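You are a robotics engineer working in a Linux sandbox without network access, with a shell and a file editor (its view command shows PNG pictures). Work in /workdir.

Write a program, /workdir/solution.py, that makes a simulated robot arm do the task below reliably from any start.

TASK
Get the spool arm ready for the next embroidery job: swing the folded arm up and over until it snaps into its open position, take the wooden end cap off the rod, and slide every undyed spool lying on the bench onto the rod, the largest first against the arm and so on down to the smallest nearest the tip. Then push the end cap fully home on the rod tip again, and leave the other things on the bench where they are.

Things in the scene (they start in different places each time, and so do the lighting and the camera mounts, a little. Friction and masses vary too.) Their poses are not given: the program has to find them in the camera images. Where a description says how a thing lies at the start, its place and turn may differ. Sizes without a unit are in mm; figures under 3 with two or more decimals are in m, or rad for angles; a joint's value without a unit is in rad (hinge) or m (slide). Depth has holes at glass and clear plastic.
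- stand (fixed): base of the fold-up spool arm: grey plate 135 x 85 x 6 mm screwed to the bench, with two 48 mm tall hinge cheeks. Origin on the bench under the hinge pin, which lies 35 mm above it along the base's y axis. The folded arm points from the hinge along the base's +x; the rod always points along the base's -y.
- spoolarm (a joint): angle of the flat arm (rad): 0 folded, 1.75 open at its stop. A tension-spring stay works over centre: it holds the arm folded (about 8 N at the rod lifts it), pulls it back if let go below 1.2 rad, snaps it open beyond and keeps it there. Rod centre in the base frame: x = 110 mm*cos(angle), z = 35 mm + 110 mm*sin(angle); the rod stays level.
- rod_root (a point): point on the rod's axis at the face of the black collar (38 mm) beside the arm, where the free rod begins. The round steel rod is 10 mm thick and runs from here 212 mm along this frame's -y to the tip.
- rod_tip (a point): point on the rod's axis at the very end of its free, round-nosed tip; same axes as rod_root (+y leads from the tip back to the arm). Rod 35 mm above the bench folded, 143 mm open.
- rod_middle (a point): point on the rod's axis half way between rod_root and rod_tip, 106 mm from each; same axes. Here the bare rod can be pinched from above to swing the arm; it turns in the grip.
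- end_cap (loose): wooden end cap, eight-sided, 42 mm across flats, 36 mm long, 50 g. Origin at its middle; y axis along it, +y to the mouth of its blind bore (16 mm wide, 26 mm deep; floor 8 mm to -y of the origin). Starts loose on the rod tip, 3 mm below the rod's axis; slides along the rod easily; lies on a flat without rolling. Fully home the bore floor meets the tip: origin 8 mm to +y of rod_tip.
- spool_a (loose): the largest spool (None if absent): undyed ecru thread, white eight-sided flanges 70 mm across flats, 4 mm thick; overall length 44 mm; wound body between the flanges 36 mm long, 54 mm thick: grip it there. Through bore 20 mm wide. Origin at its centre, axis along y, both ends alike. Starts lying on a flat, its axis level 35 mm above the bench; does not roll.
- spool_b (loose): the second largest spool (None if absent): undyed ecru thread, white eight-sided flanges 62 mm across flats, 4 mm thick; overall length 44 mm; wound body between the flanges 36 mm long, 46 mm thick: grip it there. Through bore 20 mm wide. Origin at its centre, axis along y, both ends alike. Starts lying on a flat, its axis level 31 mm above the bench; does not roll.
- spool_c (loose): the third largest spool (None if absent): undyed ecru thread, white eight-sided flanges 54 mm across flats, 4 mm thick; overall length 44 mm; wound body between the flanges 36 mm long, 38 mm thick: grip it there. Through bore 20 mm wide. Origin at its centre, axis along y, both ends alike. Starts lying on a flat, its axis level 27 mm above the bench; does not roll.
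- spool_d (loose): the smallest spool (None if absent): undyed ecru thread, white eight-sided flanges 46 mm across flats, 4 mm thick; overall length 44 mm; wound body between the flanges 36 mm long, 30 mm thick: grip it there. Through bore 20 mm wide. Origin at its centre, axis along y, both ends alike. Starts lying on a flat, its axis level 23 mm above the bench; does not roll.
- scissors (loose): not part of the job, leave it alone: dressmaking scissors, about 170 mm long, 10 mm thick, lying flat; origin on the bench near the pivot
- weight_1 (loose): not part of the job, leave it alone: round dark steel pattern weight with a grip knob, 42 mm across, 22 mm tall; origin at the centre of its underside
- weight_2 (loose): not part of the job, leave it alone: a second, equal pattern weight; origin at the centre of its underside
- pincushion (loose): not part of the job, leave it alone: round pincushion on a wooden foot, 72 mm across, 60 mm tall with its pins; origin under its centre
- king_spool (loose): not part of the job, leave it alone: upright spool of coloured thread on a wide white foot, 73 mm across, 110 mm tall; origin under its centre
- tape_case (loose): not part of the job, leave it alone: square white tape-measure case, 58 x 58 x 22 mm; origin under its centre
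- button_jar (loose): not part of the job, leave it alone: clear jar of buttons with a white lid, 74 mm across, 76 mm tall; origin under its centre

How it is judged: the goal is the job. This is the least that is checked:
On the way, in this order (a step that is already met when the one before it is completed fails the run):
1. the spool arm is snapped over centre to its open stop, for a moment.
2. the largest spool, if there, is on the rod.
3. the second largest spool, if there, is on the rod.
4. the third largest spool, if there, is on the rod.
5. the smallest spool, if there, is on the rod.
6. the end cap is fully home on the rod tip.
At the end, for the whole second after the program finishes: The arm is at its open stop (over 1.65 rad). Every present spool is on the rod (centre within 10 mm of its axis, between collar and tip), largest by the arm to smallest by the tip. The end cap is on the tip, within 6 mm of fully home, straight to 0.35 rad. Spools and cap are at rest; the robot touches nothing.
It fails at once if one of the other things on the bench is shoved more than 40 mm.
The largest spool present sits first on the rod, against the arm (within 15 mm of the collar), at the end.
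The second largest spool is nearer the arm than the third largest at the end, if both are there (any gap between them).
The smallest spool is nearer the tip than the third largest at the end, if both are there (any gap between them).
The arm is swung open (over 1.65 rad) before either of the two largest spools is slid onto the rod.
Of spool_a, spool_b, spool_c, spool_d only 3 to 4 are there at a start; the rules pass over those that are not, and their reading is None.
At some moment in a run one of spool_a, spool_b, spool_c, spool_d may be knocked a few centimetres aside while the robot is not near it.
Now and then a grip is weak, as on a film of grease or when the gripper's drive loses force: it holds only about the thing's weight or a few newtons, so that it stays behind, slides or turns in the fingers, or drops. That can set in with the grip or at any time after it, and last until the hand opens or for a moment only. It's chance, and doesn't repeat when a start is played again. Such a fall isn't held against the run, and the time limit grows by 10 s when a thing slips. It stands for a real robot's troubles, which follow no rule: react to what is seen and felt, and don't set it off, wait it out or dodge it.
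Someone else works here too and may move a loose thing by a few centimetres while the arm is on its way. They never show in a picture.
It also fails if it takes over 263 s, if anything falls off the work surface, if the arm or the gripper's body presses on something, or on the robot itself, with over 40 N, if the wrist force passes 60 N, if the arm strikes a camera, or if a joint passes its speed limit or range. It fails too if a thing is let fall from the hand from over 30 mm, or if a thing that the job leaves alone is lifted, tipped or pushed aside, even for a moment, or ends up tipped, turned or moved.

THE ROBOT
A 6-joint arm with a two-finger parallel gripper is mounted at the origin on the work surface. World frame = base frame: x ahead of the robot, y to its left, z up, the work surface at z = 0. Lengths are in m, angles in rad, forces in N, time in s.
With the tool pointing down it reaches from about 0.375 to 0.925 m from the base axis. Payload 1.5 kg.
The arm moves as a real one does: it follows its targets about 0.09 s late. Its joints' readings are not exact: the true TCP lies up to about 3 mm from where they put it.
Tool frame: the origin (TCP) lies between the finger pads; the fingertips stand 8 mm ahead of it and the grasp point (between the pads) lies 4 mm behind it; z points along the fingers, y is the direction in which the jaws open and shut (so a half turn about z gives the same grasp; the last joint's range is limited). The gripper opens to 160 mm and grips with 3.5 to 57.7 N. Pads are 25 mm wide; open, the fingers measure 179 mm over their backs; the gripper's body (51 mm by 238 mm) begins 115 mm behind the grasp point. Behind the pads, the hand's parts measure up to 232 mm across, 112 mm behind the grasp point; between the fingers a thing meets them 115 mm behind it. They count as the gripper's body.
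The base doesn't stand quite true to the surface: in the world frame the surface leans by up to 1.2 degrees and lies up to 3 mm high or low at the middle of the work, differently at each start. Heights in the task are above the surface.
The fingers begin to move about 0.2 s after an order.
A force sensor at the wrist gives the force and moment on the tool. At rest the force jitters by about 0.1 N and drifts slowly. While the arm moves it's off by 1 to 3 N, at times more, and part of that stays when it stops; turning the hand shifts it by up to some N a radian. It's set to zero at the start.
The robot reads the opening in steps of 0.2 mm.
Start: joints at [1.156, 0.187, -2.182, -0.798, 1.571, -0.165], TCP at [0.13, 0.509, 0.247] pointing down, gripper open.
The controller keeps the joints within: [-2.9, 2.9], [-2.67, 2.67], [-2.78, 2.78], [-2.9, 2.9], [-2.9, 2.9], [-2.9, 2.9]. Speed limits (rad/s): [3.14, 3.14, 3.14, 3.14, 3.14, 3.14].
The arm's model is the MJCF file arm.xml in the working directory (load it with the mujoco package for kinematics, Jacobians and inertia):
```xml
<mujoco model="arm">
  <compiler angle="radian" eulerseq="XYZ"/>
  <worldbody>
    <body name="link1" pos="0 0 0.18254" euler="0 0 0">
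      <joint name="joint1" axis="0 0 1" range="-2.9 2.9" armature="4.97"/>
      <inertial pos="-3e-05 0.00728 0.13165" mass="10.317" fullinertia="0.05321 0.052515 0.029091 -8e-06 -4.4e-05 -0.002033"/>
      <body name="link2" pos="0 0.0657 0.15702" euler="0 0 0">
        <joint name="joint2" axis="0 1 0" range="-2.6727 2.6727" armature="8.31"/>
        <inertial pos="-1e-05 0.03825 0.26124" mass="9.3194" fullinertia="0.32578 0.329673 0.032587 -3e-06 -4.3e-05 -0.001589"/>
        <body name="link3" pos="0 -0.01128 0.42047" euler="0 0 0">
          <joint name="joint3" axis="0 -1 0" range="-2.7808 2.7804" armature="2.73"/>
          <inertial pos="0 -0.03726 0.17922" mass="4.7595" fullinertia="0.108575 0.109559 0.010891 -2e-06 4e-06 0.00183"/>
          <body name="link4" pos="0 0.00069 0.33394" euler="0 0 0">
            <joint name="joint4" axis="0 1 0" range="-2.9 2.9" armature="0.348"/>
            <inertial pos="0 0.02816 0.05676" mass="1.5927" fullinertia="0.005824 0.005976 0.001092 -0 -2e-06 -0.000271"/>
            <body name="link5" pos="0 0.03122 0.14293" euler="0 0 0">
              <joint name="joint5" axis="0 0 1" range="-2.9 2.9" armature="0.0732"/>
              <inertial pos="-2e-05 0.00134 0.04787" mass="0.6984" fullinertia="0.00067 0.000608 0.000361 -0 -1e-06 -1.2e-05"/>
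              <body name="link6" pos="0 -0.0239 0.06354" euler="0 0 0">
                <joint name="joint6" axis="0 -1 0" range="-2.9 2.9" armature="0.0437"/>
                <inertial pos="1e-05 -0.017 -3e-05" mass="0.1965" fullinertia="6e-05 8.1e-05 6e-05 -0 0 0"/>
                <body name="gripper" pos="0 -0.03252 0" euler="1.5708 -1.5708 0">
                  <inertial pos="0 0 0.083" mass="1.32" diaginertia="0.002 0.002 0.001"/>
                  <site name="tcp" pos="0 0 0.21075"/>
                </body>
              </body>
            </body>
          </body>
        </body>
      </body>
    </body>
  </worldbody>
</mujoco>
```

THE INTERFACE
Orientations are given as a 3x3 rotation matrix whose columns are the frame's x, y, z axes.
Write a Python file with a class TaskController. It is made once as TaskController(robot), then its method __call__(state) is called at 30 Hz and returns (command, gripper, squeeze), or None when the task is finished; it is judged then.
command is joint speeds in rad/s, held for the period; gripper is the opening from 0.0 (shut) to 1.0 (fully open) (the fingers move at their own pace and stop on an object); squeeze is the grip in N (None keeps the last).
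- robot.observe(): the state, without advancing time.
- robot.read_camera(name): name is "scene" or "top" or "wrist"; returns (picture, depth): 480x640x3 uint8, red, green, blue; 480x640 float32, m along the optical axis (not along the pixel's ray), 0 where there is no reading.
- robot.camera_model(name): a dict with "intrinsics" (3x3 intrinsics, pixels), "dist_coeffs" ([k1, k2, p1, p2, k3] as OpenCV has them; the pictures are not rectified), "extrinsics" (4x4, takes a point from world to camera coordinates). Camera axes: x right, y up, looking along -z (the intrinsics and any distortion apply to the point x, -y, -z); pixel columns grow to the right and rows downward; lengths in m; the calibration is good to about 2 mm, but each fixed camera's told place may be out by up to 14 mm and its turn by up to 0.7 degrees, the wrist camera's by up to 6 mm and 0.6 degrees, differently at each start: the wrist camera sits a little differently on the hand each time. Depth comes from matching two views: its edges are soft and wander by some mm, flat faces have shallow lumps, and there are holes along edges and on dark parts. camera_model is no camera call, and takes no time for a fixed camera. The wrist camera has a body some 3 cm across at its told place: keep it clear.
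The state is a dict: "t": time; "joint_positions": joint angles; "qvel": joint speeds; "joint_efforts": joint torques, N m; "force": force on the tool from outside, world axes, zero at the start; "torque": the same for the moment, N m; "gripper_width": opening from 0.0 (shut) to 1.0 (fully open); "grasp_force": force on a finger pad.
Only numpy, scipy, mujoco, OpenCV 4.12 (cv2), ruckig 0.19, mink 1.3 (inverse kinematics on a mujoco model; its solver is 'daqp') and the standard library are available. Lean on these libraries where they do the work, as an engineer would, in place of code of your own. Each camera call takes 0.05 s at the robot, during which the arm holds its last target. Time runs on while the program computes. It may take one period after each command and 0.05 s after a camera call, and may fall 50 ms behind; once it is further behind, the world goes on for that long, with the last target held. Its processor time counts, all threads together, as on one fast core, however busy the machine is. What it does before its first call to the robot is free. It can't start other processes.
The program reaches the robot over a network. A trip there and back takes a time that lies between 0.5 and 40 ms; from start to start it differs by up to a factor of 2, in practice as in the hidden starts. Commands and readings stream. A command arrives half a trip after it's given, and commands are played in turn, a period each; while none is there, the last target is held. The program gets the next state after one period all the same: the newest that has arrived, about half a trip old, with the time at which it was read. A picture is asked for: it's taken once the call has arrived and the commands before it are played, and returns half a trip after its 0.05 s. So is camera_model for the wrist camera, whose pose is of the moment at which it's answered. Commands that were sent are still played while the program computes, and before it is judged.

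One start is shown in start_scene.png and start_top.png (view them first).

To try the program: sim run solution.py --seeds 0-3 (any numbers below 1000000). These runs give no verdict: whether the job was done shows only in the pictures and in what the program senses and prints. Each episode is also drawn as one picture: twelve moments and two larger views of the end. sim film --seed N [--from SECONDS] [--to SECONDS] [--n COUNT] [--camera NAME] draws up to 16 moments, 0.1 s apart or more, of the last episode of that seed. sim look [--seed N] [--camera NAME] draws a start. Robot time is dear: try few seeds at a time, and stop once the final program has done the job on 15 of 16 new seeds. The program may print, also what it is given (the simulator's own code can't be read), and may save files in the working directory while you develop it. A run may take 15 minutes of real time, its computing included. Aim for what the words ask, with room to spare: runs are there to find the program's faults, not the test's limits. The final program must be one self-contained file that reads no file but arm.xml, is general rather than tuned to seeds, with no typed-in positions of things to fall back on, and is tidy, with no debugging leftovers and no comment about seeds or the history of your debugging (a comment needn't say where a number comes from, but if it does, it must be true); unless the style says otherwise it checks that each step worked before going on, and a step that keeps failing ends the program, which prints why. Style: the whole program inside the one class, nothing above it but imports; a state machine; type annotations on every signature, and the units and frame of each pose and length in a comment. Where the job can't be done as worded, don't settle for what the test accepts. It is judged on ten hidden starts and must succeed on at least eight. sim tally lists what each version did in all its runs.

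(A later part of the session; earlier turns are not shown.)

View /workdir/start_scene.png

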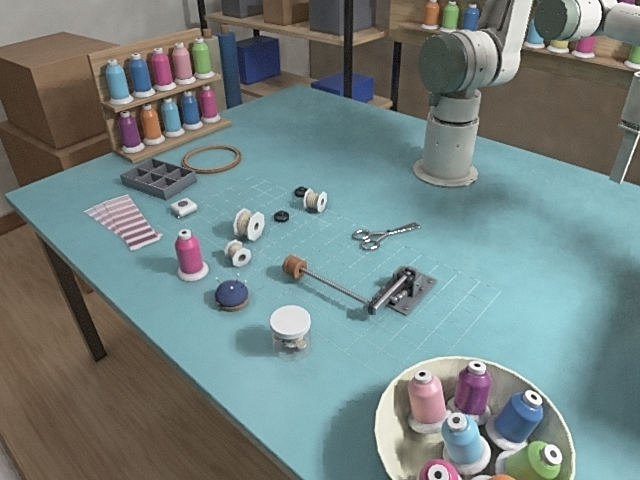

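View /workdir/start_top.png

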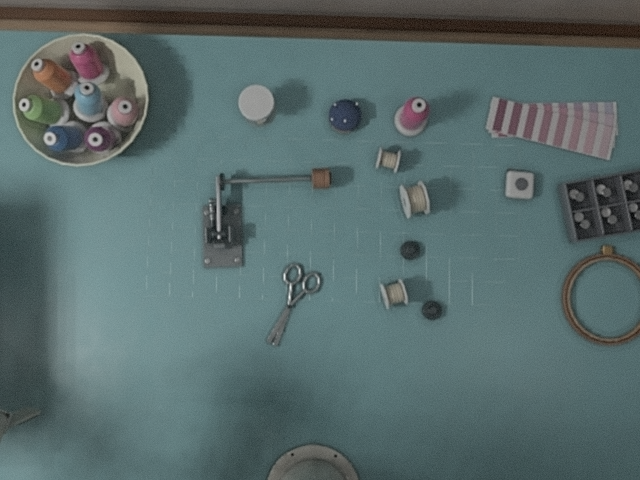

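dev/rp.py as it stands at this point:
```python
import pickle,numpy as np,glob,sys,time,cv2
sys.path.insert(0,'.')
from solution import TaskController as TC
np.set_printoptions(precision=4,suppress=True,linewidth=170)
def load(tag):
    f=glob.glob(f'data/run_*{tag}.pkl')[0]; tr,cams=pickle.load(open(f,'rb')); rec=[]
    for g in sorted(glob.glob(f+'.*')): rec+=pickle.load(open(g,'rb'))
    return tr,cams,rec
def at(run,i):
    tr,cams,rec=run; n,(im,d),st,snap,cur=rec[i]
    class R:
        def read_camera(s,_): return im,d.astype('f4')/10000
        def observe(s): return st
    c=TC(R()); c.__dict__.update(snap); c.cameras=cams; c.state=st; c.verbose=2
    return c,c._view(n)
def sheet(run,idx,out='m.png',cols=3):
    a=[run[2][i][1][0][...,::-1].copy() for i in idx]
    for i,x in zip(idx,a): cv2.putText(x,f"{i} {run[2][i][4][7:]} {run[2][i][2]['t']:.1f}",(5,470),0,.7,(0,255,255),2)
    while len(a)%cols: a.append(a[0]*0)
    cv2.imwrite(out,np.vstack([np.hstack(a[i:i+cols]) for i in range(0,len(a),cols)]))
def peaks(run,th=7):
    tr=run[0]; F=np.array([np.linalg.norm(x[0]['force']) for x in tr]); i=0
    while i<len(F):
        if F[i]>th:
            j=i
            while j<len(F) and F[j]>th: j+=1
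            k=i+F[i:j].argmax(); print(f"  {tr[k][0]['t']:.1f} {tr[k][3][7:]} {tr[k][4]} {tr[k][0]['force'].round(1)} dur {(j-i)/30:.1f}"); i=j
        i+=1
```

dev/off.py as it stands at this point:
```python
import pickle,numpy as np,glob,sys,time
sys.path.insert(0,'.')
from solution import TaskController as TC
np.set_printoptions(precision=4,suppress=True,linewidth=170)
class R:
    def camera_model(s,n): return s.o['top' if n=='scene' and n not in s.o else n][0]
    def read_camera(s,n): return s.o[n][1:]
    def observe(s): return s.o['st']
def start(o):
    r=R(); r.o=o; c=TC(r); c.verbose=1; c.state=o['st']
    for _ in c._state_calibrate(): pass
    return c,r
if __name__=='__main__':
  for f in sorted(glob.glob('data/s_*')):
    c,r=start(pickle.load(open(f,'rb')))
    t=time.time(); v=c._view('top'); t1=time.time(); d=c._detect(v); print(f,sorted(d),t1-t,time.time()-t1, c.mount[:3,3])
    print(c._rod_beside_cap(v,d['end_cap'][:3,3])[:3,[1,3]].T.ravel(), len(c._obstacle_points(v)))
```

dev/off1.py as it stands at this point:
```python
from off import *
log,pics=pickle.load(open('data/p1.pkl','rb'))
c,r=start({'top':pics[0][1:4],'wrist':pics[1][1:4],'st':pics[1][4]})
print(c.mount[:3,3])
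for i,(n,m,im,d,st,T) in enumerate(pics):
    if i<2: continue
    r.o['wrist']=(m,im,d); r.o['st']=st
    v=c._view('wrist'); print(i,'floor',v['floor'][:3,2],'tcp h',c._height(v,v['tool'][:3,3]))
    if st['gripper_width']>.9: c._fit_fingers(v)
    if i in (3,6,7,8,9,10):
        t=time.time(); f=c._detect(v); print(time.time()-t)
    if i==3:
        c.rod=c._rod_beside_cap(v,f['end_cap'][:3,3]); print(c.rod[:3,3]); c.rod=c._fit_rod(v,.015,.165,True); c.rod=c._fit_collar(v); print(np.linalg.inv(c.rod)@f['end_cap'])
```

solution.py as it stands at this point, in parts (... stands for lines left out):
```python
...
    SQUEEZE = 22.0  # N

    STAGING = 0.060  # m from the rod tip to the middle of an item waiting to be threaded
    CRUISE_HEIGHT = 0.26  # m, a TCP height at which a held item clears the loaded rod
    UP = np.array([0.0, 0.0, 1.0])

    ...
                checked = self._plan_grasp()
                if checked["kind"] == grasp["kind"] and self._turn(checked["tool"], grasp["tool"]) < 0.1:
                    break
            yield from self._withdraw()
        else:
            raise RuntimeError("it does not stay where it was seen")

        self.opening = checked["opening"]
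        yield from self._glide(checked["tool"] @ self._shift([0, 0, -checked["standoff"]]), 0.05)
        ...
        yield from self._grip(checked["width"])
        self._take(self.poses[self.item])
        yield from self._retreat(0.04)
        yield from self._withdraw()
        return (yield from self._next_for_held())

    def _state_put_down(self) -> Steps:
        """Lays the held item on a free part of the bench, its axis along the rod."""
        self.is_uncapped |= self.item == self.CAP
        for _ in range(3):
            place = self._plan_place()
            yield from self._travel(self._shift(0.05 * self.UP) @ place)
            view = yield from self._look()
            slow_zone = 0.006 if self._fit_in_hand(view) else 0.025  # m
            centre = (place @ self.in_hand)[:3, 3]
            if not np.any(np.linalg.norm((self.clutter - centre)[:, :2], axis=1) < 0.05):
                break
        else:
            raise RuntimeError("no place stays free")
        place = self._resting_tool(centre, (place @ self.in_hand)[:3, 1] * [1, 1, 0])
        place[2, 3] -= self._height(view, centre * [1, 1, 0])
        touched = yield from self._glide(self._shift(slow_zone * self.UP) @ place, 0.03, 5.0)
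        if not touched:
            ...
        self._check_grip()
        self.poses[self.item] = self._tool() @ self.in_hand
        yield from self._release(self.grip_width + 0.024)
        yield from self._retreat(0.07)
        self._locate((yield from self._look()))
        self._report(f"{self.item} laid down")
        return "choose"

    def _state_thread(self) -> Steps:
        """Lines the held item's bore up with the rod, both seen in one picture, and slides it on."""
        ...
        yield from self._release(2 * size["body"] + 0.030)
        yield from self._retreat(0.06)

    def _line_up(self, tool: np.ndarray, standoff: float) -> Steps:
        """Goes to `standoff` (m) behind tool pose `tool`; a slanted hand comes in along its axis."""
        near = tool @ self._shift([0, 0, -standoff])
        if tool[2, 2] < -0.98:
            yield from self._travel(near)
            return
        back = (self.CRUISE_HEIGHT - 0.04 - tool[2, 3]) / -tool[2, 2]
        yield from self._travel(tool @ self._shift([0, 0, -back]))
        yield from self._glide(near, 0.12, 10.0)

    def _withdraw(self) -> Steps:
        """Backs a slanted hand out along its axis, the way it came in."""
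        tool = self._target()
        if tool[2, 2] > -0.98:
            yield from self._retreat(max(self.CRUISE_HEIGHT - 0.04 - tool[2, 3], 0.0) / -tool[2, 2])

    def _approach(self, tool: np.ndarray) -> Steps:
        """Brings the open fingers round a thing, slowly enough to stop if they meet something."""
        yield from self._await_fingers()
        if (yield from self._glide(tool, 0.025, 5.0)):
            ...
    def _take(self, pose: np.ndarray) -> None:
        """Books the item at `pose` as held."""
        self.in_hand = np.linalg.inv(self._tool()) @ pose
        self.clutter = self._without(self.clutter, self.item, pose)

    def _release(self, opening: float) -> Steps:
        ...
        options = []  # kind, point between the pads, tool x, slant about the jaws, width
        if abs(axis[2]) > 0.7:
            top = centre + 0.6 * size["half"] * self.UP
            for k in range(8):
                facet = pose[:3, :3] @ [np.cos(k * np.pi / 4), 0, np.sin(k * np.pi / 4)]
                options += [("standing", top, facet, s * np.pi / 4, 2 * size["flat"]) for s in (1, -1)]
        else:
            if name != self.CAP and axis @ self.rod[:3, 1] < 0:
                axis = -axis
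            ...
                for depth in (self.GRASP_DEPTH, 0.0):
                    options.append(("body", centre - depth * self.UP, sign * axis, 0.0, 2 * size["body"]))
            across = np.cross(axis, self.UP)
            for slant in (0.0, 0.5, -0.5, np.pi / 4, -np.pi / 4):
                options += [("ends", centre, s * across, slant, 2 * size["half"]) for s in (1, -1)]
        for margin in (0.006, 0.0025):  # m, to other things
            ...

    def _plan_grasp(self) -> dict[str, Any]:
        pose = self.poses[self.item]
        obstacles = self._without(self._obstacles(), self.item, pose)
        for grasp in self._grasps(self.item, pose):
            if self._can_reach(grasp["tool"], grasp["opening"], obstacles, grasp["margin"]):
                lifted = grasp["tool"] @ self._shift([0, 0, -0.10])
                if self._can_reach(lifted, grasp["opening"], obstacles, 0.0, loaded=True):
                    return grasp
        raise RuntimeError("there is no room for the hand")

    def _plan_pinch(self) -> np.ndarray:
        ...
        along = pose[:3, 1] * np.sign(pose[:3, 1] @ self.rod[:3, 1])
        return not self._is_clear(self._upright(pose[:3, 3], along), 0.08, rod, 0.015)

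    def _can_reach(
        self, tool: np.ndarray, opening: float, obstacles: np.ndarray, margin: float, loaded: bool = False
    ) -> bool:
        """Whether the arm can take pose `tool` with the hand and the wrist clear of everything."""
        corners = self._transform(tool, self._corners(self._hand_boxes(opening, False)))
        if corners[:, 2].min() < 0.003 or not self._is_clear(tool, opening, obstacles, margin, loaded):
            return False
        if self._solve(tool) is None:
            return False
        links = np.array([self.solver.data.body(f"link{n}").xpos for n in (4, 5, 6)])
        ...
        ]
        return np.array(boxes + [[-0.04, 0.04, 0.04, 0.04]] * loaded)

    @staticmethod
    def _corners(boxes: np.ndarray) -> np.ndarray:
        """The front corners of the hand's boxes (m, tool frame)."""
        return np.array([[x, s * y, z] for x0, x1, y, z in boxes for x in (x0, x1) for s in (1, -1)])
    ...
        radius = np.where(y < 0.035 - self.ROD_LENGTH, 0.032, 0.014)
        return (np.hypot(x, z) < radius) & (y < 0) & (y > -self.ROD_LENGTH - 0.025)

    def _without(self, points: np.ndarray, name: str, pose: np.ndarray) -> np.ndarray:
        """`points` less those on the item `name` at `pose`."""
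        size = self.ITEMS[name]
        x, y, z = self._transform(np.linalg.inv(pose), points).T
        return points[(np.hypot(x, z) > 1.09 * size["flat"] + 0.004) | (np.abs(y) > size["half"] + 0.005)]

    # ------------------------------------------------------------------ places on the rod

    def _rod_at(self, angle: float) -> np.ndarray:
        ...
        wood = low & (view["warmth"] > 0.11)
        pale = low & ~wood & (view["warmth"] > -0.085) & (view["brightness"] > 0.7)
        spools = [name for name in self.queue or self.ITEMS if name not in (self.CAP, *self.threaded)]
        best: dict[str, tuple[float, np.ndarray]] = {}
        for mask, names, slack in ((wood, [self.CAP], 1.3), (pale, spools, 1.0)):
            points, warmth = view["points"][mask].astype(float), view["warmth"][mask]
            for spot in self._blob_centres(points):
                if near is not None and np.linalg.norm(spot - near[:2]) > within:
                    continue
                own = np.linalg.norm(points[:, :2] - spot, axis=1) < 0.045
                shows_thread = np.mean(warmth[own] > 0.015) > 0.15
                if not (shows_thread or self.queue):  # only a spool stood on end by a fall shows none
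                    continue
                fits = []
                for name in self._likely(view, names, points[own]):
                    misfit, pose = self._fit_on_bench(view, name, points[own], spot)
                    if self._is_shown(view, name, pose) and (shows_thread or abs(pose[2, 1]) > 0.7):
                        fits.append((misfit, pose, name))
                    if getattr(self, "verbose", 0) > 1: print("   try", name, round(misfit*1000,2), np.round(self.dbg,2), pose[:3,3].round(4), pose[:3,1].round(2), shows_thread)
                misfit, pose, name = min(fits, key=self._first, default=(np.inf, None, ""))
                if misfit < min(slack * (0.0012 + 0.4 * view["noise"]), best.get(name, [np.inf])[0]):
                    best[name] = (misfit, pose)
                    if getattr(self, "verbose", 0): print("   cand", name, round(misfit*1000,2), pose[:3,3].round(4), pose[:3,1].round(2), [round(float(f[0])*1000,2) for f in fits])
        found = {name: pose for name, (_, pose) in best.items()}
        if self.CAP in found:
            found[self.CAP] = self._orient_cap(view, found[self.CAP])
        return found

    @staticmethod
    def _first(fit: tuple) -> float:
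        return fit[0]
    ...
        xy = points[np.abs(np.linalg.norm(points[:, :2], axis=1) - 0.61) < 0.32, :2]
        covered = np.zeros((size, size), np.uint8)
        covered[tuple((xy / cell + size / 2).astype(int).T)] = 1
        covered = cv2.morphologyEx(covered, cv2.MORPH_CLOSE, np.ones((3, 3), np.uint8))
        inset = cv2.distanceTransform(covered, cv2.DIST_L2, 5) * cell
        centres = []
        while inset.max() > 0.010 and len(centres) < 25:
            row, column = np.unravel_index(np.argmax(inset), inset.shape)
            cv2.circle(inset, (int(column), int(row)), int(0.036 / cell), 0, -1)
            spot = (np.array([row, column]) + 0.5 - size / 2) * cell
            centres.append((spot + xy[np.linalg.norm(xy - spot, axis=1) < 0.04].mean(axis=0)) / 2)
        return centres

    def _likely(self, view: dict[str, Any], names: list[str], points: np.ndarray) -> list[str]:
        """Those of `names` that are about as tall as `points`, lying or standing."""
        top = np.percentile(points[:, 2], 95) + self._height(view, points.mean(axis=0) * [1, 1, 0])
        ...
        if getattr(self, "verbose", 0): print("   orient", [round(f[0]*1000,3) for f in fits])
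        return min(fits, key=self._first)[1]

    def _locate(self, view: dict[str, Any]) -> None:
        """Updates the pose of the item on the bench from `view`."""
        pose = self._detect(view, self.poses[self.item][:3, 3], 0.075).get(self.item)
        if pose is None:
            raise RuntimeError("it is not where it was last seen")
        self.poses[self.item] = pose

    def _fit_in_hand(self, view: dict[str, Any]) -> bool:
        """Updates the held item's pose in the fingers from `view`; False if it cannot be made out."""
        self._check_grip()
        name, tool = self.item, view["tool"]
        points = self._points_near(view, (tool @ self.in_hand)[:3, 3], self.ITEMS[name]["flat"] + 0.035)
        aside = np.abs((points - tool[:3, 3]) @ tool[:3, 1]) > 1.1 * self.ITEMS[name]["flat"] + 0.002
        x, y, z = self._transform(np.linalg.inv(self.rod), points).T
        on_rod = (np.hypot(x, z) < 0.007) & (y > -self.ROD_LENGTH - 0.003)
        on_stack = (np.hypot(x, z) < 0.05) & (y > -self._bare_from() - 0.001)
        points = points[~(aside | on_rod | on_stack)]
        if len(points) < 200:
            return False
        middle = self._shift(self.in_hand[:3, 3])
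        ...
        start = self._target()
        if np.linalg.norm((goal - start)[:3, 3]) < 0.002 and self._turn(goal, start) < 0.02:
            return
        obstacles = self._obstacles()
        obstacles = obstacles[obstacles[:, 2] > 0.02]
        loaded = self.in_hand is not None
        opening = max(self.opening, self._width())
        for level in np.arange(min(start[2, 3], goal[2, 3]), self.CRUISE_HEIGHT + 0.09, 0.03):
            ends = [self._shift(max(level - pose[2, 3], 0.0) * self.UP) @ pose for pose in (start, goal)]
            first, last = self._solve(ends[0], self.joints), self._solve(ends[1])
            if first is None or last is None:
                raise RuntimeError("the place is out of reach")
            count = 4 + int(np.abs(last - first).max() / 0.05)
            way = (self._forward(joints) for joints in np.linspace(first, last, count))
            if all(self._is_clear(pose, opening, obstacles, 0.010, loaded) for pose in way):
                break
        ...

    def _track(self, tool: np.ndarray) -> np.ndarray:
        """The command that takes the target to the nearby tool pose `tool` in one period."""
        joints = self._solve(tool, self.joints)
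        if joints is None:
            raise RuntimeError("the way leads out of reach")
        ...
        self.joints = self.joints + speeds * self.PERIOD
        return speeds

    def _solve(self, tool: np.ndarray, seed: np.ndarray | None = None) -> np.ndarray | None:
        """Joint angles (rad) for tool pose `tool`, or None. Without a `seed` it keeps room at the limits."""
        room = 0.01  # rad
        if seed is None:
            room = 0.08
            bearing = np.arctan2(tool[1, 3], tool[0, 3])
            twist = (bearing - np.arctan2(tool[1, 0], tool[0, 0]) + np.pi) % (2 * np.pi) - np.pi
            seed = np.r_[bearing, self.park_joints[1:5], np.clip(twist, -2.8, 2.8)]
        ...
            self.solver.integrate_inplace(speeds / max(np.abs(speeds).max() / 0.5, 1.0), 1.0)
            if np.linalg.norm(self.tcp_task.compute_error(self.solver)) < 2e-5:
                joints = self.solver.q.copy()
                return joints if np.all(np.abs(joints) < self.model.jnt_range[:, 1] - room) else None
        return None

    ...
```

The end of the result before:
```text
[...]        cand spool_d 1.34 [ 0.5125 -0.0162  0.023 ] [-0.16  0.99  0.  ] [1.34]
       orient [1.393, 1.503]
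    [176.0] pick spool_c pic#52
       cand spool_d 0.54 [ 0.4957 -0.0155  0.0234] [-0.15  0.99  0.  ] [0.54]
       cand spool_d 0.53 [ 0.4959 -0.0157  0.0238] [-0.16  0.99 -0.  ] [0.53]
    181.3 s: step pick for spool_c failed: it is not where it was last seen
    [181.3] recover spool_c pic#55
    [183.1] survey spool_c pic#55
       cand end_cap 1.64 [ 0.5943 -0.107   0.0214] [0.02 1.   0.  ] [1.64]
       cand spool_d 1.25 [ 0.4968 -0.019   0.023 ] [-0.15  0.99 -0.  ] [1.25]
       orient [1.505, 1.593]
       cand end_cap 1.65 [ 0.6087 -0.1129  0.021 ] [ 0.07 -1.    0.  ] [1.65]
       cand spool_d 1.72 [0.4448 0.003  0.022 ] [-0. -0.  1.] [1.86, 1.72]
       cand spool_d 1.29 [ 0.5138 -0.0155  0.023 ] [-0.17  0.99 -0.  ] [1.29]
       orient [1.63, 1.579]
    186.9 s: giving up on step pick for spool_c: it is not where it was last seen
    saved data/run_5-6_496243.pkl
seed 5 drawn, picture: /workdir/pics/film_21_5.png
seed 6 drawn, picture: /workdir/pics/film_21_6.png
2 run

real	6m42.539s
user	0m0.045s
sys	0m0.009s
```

```bash
cd /workdir; python - <<'E'
import sys; sys.path.insert(0,'dev')
from rp import *
r=load('496243'); sheet(r,[16,17,18,19,33,34,35,38,39])
for i in (19,33,34,35,38,39):
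    c,v=at(r,i); print(i,c.poses[c.item][:3,3],v['tool'][:3,3],v['tool'][:3,2]); c._detect(v,c.poses[c.item][:3,3],.12)
peaks(r)
print(load('306221')[0][-1][1])
E
```

View /workdir/m.png

```text
19 [ 0.2734 -0.3225  0.0351] [ 0.2693 -0.3851  0.0841] [ 0.0352  0.713  -0.7003]
33 [ 0.4408 -0.0001  0.022 ] [ 0.4411 -0.      0.2002] [ 0.0005  0.0002 -1.    ]
   try spool_c 1.36 [0.1  0.31] [ 0.4957 -0.0162  0.029 ] [-0.16  0.99  0.01] True
   try spool_d 0.52 [0.37 0.  ] [ 0.4959 -0.0152  0.0235] [-0.16  0.99 -0.  ] True
   cand spool_d 0.52 [ 0.4959 -0.0152  0.0235] [-0.16  0.99 -0.  ] [0.52]
34 [ 0.4408 -0.0001  0.022 ] [ 0.5204 -0.004   0.1999] [-0.0003 -0.0001 -1.    ]
   try spool_c 1.31 [0.12 0.3 ] [ 0.4961 -0.0164  0.0293] [-0.15  0.99  0.02] True
   try spool_d 0.55 [0.34 0.  ] [ 0.4958 -0.0156  0.0237] [-0.16  0.99  0.  ] True
   cand spool_d 0.55 [ 0.4958 -0.0156  0.0237] [-0.16  0.99  0.  ] [0.55]
35 [ 0.4408 -0.0001  0.022 ] [0.3613 0.0038 0.2002] [ 0.0004  0.     -1.    ]
38 [ 0.4408 -0.0001  0.022 ] [ 0.4411 -0.0001  0.2006] [ 0.0014 -0.     -1.    ]
   try spool_c 1.31 [0.1  0.31] [ 0.4953 -0.0161  0.029 ] [-0.15  0.99  0.01] True
   try spool_d 0.51 [0.36 0.  ] [ 0.4957 -0.0151  0.0234] [-0.15  0.99  0.  ] True
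   cand spool_d 0.51 [ 0.4957 -0.0151  0.0234] [-0.15  0.99  0.  ] [0.51]
   try spool_c 0.58 [0.19 0.  ] [0.4278 0.0008 0.0221] [ 0. -0.  1.] False
   try spool_d 0.66 [0.16 0.  ] [0.4268 0.0017 0.0221] [0.01 0.   1.  ] False
   cand spool_c 0.58 [0.4278 0.0008 0.0221] [ 0. -0.  1.] [0.58, 0.66]
39 [0.4276 0.0007 0.022 ] [ 0.4578 -0.0003  0.0649] [-0.7052  0.0242 -0.7086]
   try spool_c 1.02 [0.23 0.17] [0.4358 0.0064 0.0212] [-0.01 -0.01  1.  ] False
   try spool_d 0.76 [0.27 0.  ] [0.4336 0.0011 0.0212] [-0.01 -0.    1.  ] False
   cand spool_d 0.76 [0.4336 0.0011 0.0212] [-0.01 -0.    1.  ] [0.76]
   try spool_c 1.01 [0.06 0.44] [ 0.5    -0.0132  0.0268] [-0.16  0.99 -0.  ] True
   try spool_d 1.04 [0.1  0.22] [ 0.5017 -0.0134  0.0242] [-0.16  0.99  0.02] True
  9.3 swing end_cap [  4.2  -0.2 -10.2] dur 1.7
  10.7 swing end_cap [ 5.5  0.8 -5.7] dur 0.1
  10.8 swing end_cap [ 5.5  1.9 -5.4] dur 0.0
  11.1 swing end_cap [ 5.8  2.6 -4. ] dur 0.0
  12.4 swing end_cap [3.5 3.4 5.9] dur 0.3
  12.9 swing end_cap [-0.9  4.5  5.7] dur 0.0
  13.1 swing end_cap [-1.2  5.8  4. ] dur 0.0
[-0.9062  1.3615 -0.0012  0.9823  2.1441 -2.625 ]
```

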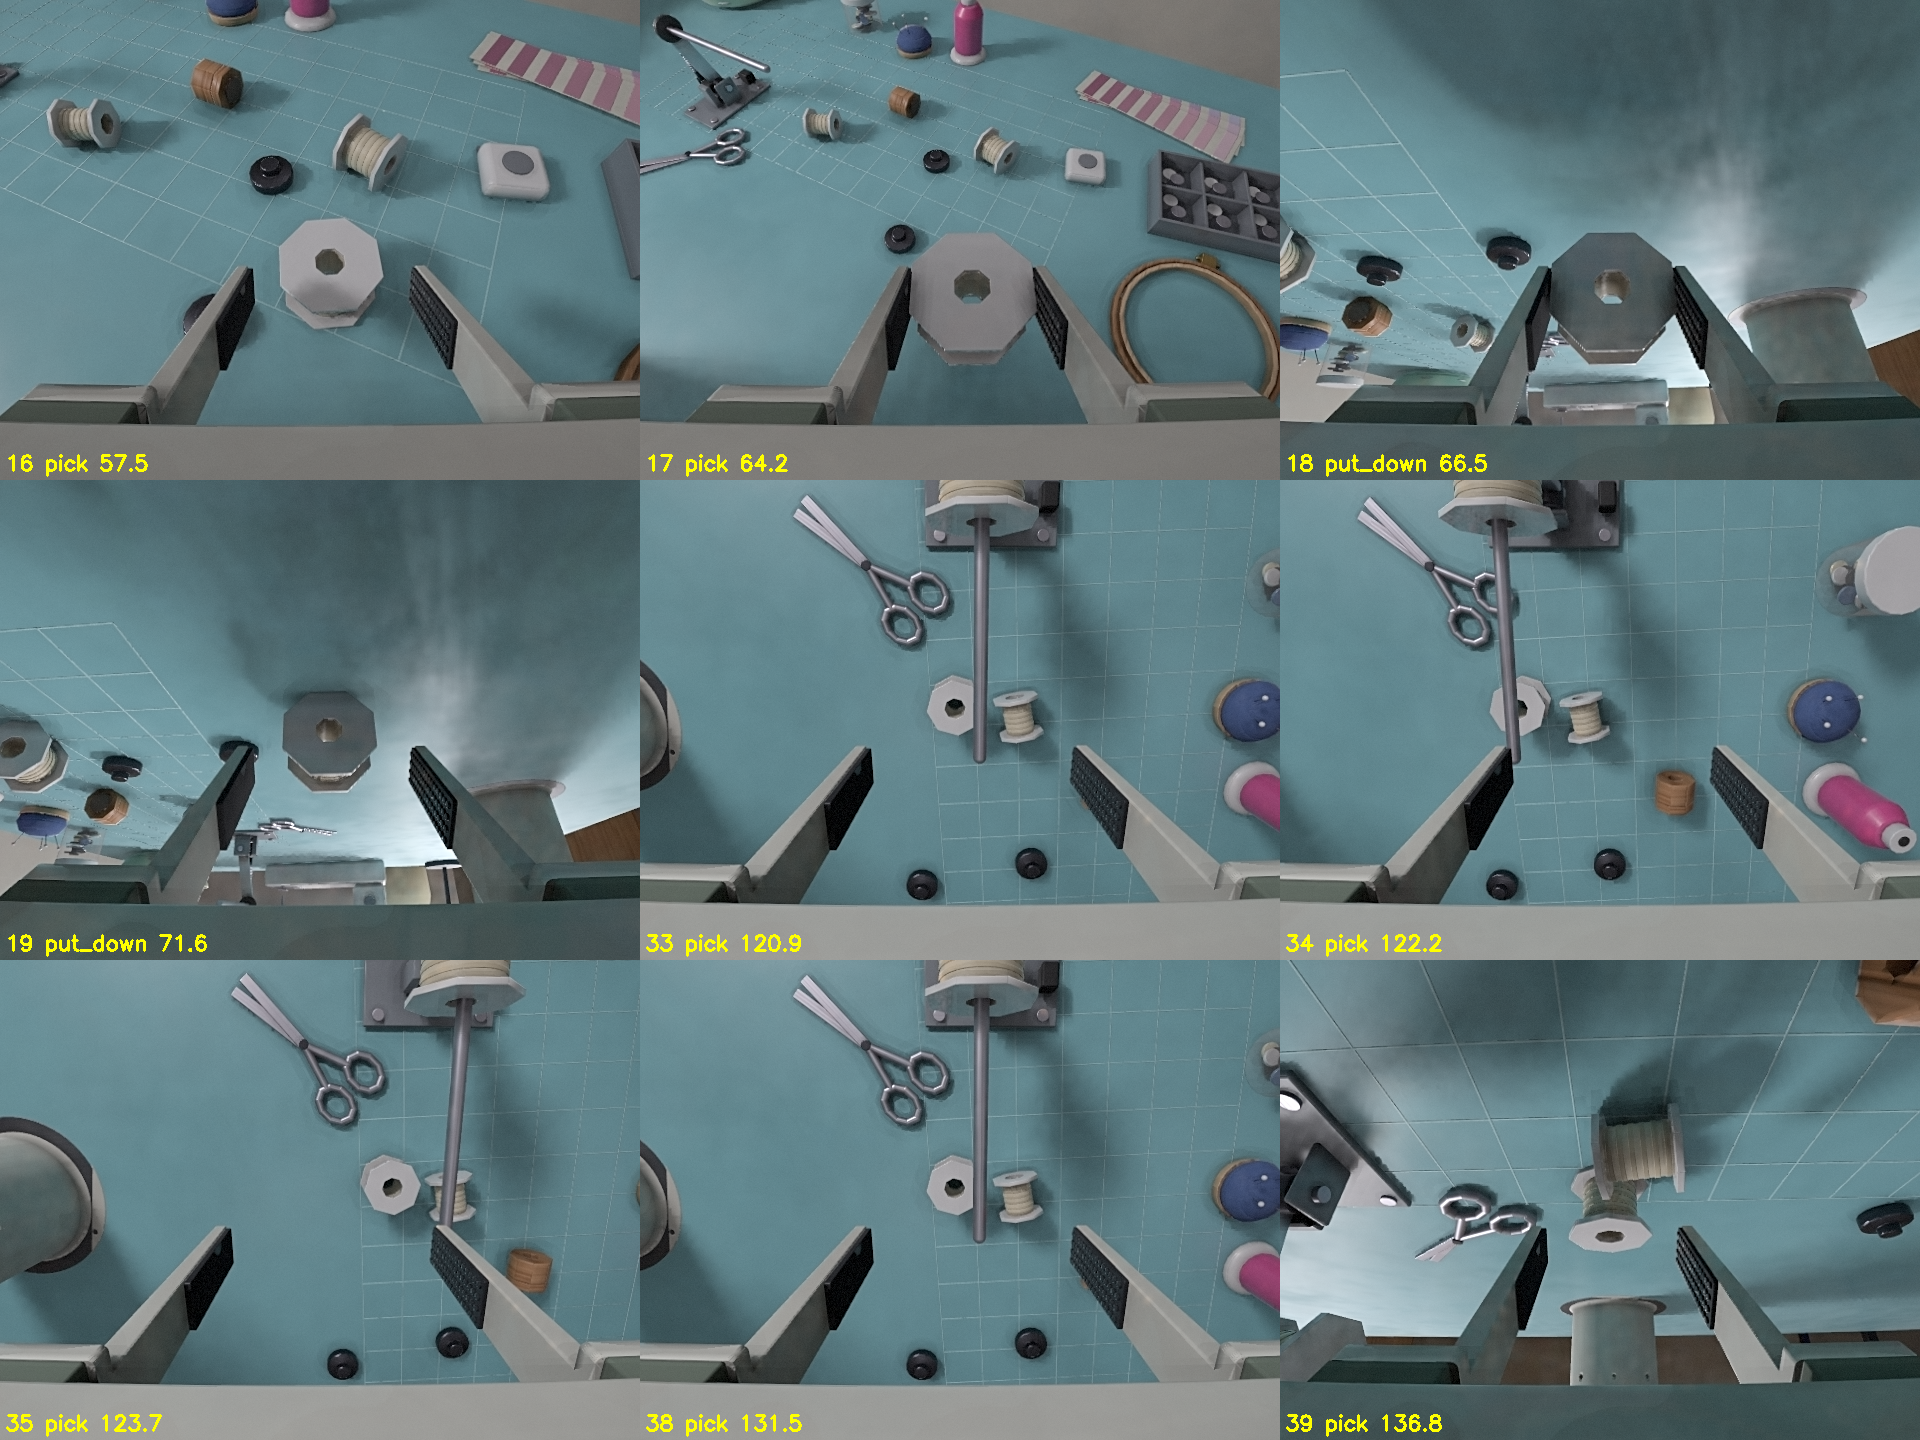

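```bash
cd /workdir; python - <<'E'
s=open('solution.py').read()
def rep(a,b,n=1):
    global s
    assert s.count(a)>=1,a
    s=s.replace(a,b)
def between(a,b,new):
    global s
    i=s.index(a); j=s.index(b,i); s=s[:i]+new+s[j:]
between('        best: dict[str, tuple[float, np.ndarray]] = {}','    @staticmethod\n    def _first','''        fits = []
        for mask, names, slack in ((wood, [self.CAP], 1.3), (pale, spools, 1.0)):
            points, warmth = view["points"][mask].astype(float), view["warmth"][mask]
            for spot in self._blob_centres(points):
                own = np.linalg.norm(points[:, :2] - spot, axis=1) < 0.045
                shows_thread = np.mean(warmth[own] > 0.015) > 0.15  # a spool that fell on end shows none
                if (near is not None and np.linalg.norm(spot - near[:2]) > within) or not (shows_thread or self.queue):
                    continue
                for name in self._likely(view, names, points[own]):
                    misfit, pose = self._fit_on_bench(view, name, points[own], spot)
                    is_close = misfit < slack * (0.0012 + 0.4 * view["noise"])
                    if is_close and self._is_shown(view, name, pose) and (shows_thread or abs(pose[2, 1]) > 0.7):
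                        is_sought = near is not None and name == self.item
                        fits.append((misfit - 0.0002 * is_sought, pose, name))
                    if getattr(self, "verbose", 0) > 1: print("   try", name, round(misfit*1000,2), np.round(self._support(view,name,pose),2), pose[:3,3].round(4), pose[:3,1].round(2), shows_thread)
        found: dict[str, np.ndarray] = {}
        for misfit, pose, name in sorted(fits, key=self._first):  # one place to an item, best first
            if name not in found and all(np.linalg.norm((pose - other)[:2, 3]) > 0.03 for other in found.values()):
                found[name] = self._orient_cap(view, pose) if name == self.CAP else pose
                if getattr(self, "verbose", 0): print("   cand", name, round(misfit*1000,2), pose[:3,3].round(4), found[name][:3,1].round(2))
        return found

''')
between('        covered = cv2.morphologyEx(covered','    def _likely','''        covered = cv2.morphologyEx(covered, cv2.MORPH_CLOSE, np.ones((3, 3), np.uint8))
        disc = cv2.getStructuringElement(cv2.MORPH_ELLIPSE, (19, 19)).astype(np.float32)
        share = cv2.filter2D(covered.astype(np.float32), -1, disc / disc.sum())
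        peaks = (share > 0.22) & (share >= cv2.dilate(share, np.ones((11, 11), np.uint8)) - 0.02)
        centroids = cv2.connectedComponentsWithStats(cv2.dilate(peaks.astype(np.uint8), None))[3][1:]
        return list((centroids[:, ::-1] + 0.5 - size / 2) * cell)

''')
between('    def _locate(','    def _fit_in_hand','''    def _locate(self, view: dict[str, Any]) -> None:
        """Updates the pose of the item on the bench from `view`; searches if it has moved."""
        name, last = self.item, self.poses[self.item]
        points = self._points_near(view, last[:3, 3], 0.06)
        points = points[self._on_item(points, name, last)]
        if len(points) > 200:
            misfit, pose = self._fit_item(view, name, points, [last], [0.05, 0.1, 0.05, 0.004, 0.004, 0.004])
            shown, through = self._support(view, name, pose)
            if getattr(self, "verbose", 0): print("   track", name, round(misfit*1000,2), np.round(self.dbg,2), pose[:3,3].round(4), pose[:3,1].round(2))
            if misfit < 0.0008 and shown > 0.15 and through < 0.02:
                self.poses[name] = self._orient_cap(view, pose) if name == self.CAP else pose
                return
        found = self._detect(view, last[:3, 3], 0.09)
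        if name not in found:
            raise RuntimeError("it is not where it was last seen")
        self.poses[name] = found[name]

''')
between('    def _without(','    # ------------------------------------------------------------------ places on','''    def _on_item(self, points: np.ndarray, name: str, pose: np.ndarray) -> np.ndarray:
        """Which `points` belong to the item `name` at `pose`."""
        size = self.ITEMS[name]
        x, y, z = self._transform(np.linalg.inv(pose), points).T
        return (np.hypot(x, z) < 1.09 * size["flat"] + 0.004) & (np.abs(y) < size["half"] + 0.005)

''')
rep("self.clutter = self._without(self.clutter, self.item, pose)","self.clutter = self.clutter[~self._on_item(self.clutter, self.item, pose)]")
between("        obstacles = self._without(self._obstacles()",'        raise RuntimeError("there is no room for the hand','''        obstacles = self._obstacles()
        obstacles = obstacles[~self._on_item(obstacles, self.item, pose)]
        for grasp in self._grasps(self.item, pose):
            tool, opening = grasp["tool"], grasp["opening"]
            lifted = tool @ self._shift([0, 0, -0.08])
            if (
                self._can_reach(tool, opening, obstacles, grasp["margin"])
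                and self._is_clear(lifted, opening, obstacles, 0.0, loaded=True)
            ):
                return grasp
''')
rep('''            for k in range(8):
                facet = pose[:3, :3] @ [np.cos(k * np.pi / 4), 0, np.sin(k * np.pi / 4)]
                options += [("standing", top, facet, s * np.pi / 4, 2 * size["flat"]) for s in (1, -1)]
''','''            facets = [pose[:3, :3] @ [np.cos(roll), 0, np.sin(roll)] for roll in np.arange(8) * np.pi / 4]
            facets = [facets[k] for k in np.argsort([-facet @ (self.rod[:3, 1] + 0.2 * self.rod[:3, 0]) for facet in facets])]
            for slant in (np.pi / 4, -np.pi / 4):
                options += [("standing", top, facet, slant, 2 * size["flat"]) for facet in facets]
''')
rep("for slant in (0.0, 0.5, -0.5, np.pi / 4, -np.pi / 4):","for slant in (0.0, 0.5, np.pi / 4, -0.5, -np.pi / 4):")
rep('''    def _can_reach(
        self, tool: np.ndarray, opening: float, obstacles: np.ndarray, margin: float, loaded: bool = False
    ) -> bool:
        """Whether the arm can take pose `tool` with the hand and the wrist clear of everything."""''','''    def _can_reach(self, tool: np.ndarray, opening: float, obstacles: np.ndarray, margin: float) -> bool:
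        """Whether the arm can come in to pose `tool` with the hand and the wrist clear of everything."""''')
rep("obstacles, margin, loaded):\n            return False\n        if self._solve(tool) is None:","obstacles, margin):\n            return False\n        entry = self._solve(self._entry(tool))\n        if entry is None or self._solve(tool, entry, 0.06) is None:")
between('    def _line_up(','    def _approach(','''    def _line_up(self, tool: np.ndarray, standoff: float) -> Steps:
        """Goes to `standoff` (m) behind tool pose `tool`; a slanted hand comes in along its axis."""
        near = tool @ self._shift([0, 0, -standoff])
        yield from self._travel(self._entry(near))
        if (yield from self._glide(near, 0.12, 10.0)):
            raise RuntimeError("the hand struck something")

    def _withdraw(self) -> Steps:
        """Backs a slanted hand out along its axis, the way it came in."""
        yield from self._glide(self._entry(self._target()), 0.15)

    def _entry(self, tool: np.ndarray) -> np.ndarray:
        """Where the straight way in to tool pose `tool` begins: above the rod if the hand is slanted."""
        if tool[2, 2] < -0.98:
            return tool
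        return tool @ self._shift([0, 0, max(self.ENTRY_HEIGHT - tool[2, 3], 0.0) / tool[2, 2]])

''')
rep('''    CRUISE_HEIGHT =''','''    ENTRY_HEIGHT = 0.21  # m, a TCP height at which the empty hand clears the loaded rod
    CRUISE_HEIGHT =''')
rep('''            yield from self._travel(self._shift(0.05 * self.UP) @ place)
''','''            yield from self._line_up(place, 0.055)
''')
rep('''                break
        else:
            raise RuntimeError("no place stays free")''','''                break
            yield from self._withdraw()
        else:
            raise RuntimeError("no place stays free")''')
rep('''        yield from self._retreat(0.07)
        self._locate((yield from self._look()))
''','''        yield from self._retreat(0.07)
        view = yield from self._look()
        yield from self._withdraw()
        self._locate(view)
''')
rep('''    def _solve(self, tool: np.ndarray, seed: np.ndarray | None = None) -> np.ndarray | None:
        """Joint angles (rad) for tool pose `tool`, or None. Without a `seed` it keeps room at the limits."""
        room = 0.01  # rad
        if seed is None:
            room = 0.08
''','''    def _solve(self, tool: np.ndarray, seed: np.ndarray | None = None, room: float = 0.08) -> np.ndarray | None:
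        """Joint angles (rad) for tool pose `tool`, `room` (rad) clear of the limits, or None."""
        if seed is None:
''')
rep('''                return joints if np.all(np.abs(joints) < self.model.jnt_range[:, 1] - room) else None''','''                is_bent = joints[2] < -8 * room  # the elbow
                return joints if is_bent and np.all(np.abs(joints) < self.model.jnt_range[:, 1] - room) else None''')
rep("joints = self._solve(tool, self.joints)","joints = self._solve(tool, self.joints, 0.01)")
rep("first, last = self._solve(ends[0], self.joints), self._solve(ends[1])","first, last = self._solve(ends[0], self.joints, 0.01), self._solve(ends[1], room=0.04)")
open('solution.py','w').write(s)
E
OMP_NUM_THREADS=1 python - <<'E'
import sys; sys.path.insert(0,'dev')
from rp import *
r=load('496243')
for i in (15,30+1,32,33,34,35,37,38,41,46,47):
    c,v=at(r,i); c.verbose=1; print(i,r[2][i][0],c.item); c._detect(v,c.poses[c.item][:3,3] if r[2][i][0]=='wrist' else None,.12)
for i in (16,19,39):
    c,v=at(r,i); c.verbose=1; c._locate(v)
E
OMP_NUM_THREADS=1 python dev/off.py | grep pkl | cut -c30-130;  OMP_NUM_THREADS=1 python dev/off1.py | grep cand
```

```text
15 wrist spool_a
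   cand spool_a 0.34 [ 0.434  -0.3125  0.0234] [-0.  0.  1.]
31 top spool_c
   cand spool_d 1.38 [ 0.4954 -0.0198  0.023 ] [-0.11  0.99 -0.  ]
32 scene spool_c
   cand spool_d 1.32 [ 0.5097 -0.0168  0.023 ] [-0.15  0.99  0.  ]
   orient [1.426, 1.361]
   cand end_cap 1.4 [ 0.6069 -0.1112  0.021 ] [ 0.04  1.   -0.05]
   cand spool_c 1.61 [ 0.4408 -0.0001  0.022 ] [-0. -0.  1.]
33 wrist spool_c
   cand spool_c 0.37 [0.4276 0.0006 0.0221] [ 0.01 -0.    1.  ]
   cand spool_d 0.52 [ 0.4959 -0.0152  0.0235] [-0.16  0.99 -0.  ]
34 wrist spool_c
   cand spool_c 0.39 [0.4304 0.002  0.0225] [ 0.   -0.01  1.  ]
   cand spool_d 0.54 [ 0.4957 -0.0157  0.0237] [-0.16  0.99 -0.01]
35 wrist spool_c
   cand spool_c 0.38 [0.429  0.0021 0.0218] [ 0.01 -0.01  1.  ]
   cand spool_d 0.96 [ 0.4943 -0.0148  0.0235] [-0.16  0.99  0.02]
37 scene spool_c
   cand spool_d 1.36 [ 0.51   -0.0157  0.023 ] [-0.11  0.99  0.  ]
   orient [1.46, 1.594]
   cand end_cap 1.38 [ 0.6074 -0.1094  0.021 ] [ 0.07  1.   -0.05]
   cand spool_c 1.54 [ 0.4394 -0.0003  0.0219] [-0.  0.  1.]
38 wrist spool_c
   cand spool_c 0.38 [0.4278 0.0008 0.0221] [ 0. -0.  1.]
   cand spool_d 0.51 [ 0.4957 -0.0151  0.0234] [-0.15  0.99  0.  ]
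41 scene spool_c
   orient [1.264, 1.375]
   cand end_cap 1.17 [ 0.6084 -0.1099  0.021 ] [ 0.03  1.   -0.05]
   cand spool_d 1.33 [ 0.5148 -0.0175  0.023 ] [-0.14  0.99  0.  ]
   cand spool_c 1.56 [ 0.4406 -0.0003  0.022 ] [-0. -0.  1.]
46 top spool_c
   cand spool_d 1.35 [ 0.4959 -0.0186  0.023 ] [-0.16  0.99  0.  ]
   orient [1.494, 1.408]
   cand end_cap 1.49 [ 0.5956 -0.1071  0.0216] [0.14 0.99 0.02]
47 scene spool_c
   orient [1.281, 1.445]
   cand end_cap 1.18 [ 0.6071 -0.1108  0.021 ] [ 0.04  1.   -0.05]
   cand spool_d 1.28 [ 0.5129 -0.0156  0.023 ] [-0.15  0.99  0.  ]
   cand spool_c 1.64 [0.44   0.     0.0219] [ 0. -0.  1.]
   track spool_a 0.47 [0.32 0.  ] [ 0.4341 -0.3127  0.023 ] [-0.01  0.    1.  ]
   track spool_a 0.48 [0.31 0.  ] [ 0.2722 -0.3228  0.0352] [-0.05 -1.    0.  ]
   track spool_c 0.39 [0.34 0.  ] [0.4291 0.0009 0.0213] [-0.   -0.01  1.  ]
l ['end_cap', 'spool_a', 'spool_b', 'spool_c', 'spool_d'] 0.018975019454956055 1.8425884246826172 [ 0
l ['end_cap', 'spool_a', 'spool_b', 'spool_c', 'spool_d'] 0.014171838760375977 1.8751225471496582 [ 0
l ['spool_a', 'spool_b', 'spool_c', 'spool_d'] 0.014355182647705078 2.468855381011963 [ 0.0794 -0.004
   cand end_cap 0.41 [0.6976 0.0662 0.0341] [-0.18  0.98  0.01]
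   cand spool_a 0.5 [ 0.6312 -0.0409  0.0382] [-0.43  0.9   0.  ]
   cand end_cap 0.52 [0.698  0.0641 0.0353] [ 0.18 -0.98 -0.02]
   cand spool_c 0.54 [ 0.5832 -0.2112  0.0293] [0.11 0.99 0.02]
   cand spool_c 0.49 [ 0.5852 -0.212   0.0294] [0.1  0.99 0.  ]
   cand end_cap 0.51 [0.699  0.0661 0.0357] [-0.19  0.98  0.01]
   cand spool_a 0.52 [ 0.6322 -0.0406  0.0383] [-0.43  0.9  -0.  ]
   cand spool_a 0.52 [ 0.6321 -0.0421  0.0384] [-0.43  0.9  -0.01]
   cand end_cap 0.53 [0.6985 0.0647 0.0349] [-0.18  0.98 -0.  ]
   cand spool_c 0.54 [ 0.5846 -0.2131  0.0304] [ 0.11  0.99 -0.01]
   cand spool_d 0.59 [ 0.4589 -0.12    0.0257] [-0.32  0.95 -0.01]
   cand spool_b 0.51 [ 0.4021 -0.2641  0.0331] [-0.09  1.    0.01]
   cand spool_c 0.52 [ 0.5851 -0.2115  0.0305] [-0.11 -0.99 -0.01]
   cand spool_d 0.54 [ 0.4587 -0.1171  0.0265] [-0.32  0.95  0.01]
   cand spool_a 0.59 [ 0.6328 -0.0405  0.0396] [-0.44  0.9  -0.01]
   cand spool_b 0.42 [ 0.4009 -0.2639  0.0336] [-0.08  1.    0.01]
   cand spool_d 0.56 [ 0.458  -0.1175  0.0265] [-0.32  0.95  0.01]
   cand spool_c 0.57 [ 0.5835 -0.2112  0.0302] [-0.12 -0.99 -0.  ]
Traceback (most recent call last):
  File "/workdir/dev/off.py", line 17, in <module>
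    print(c._rod_beside_cap(v,d['end_cap'][:3,3])[:3,[1,3]].T.ravel(), len(c._obstacle_points(v)))
                              ~^^^^^^^^^^^
KeyError: 'end_cap'
```

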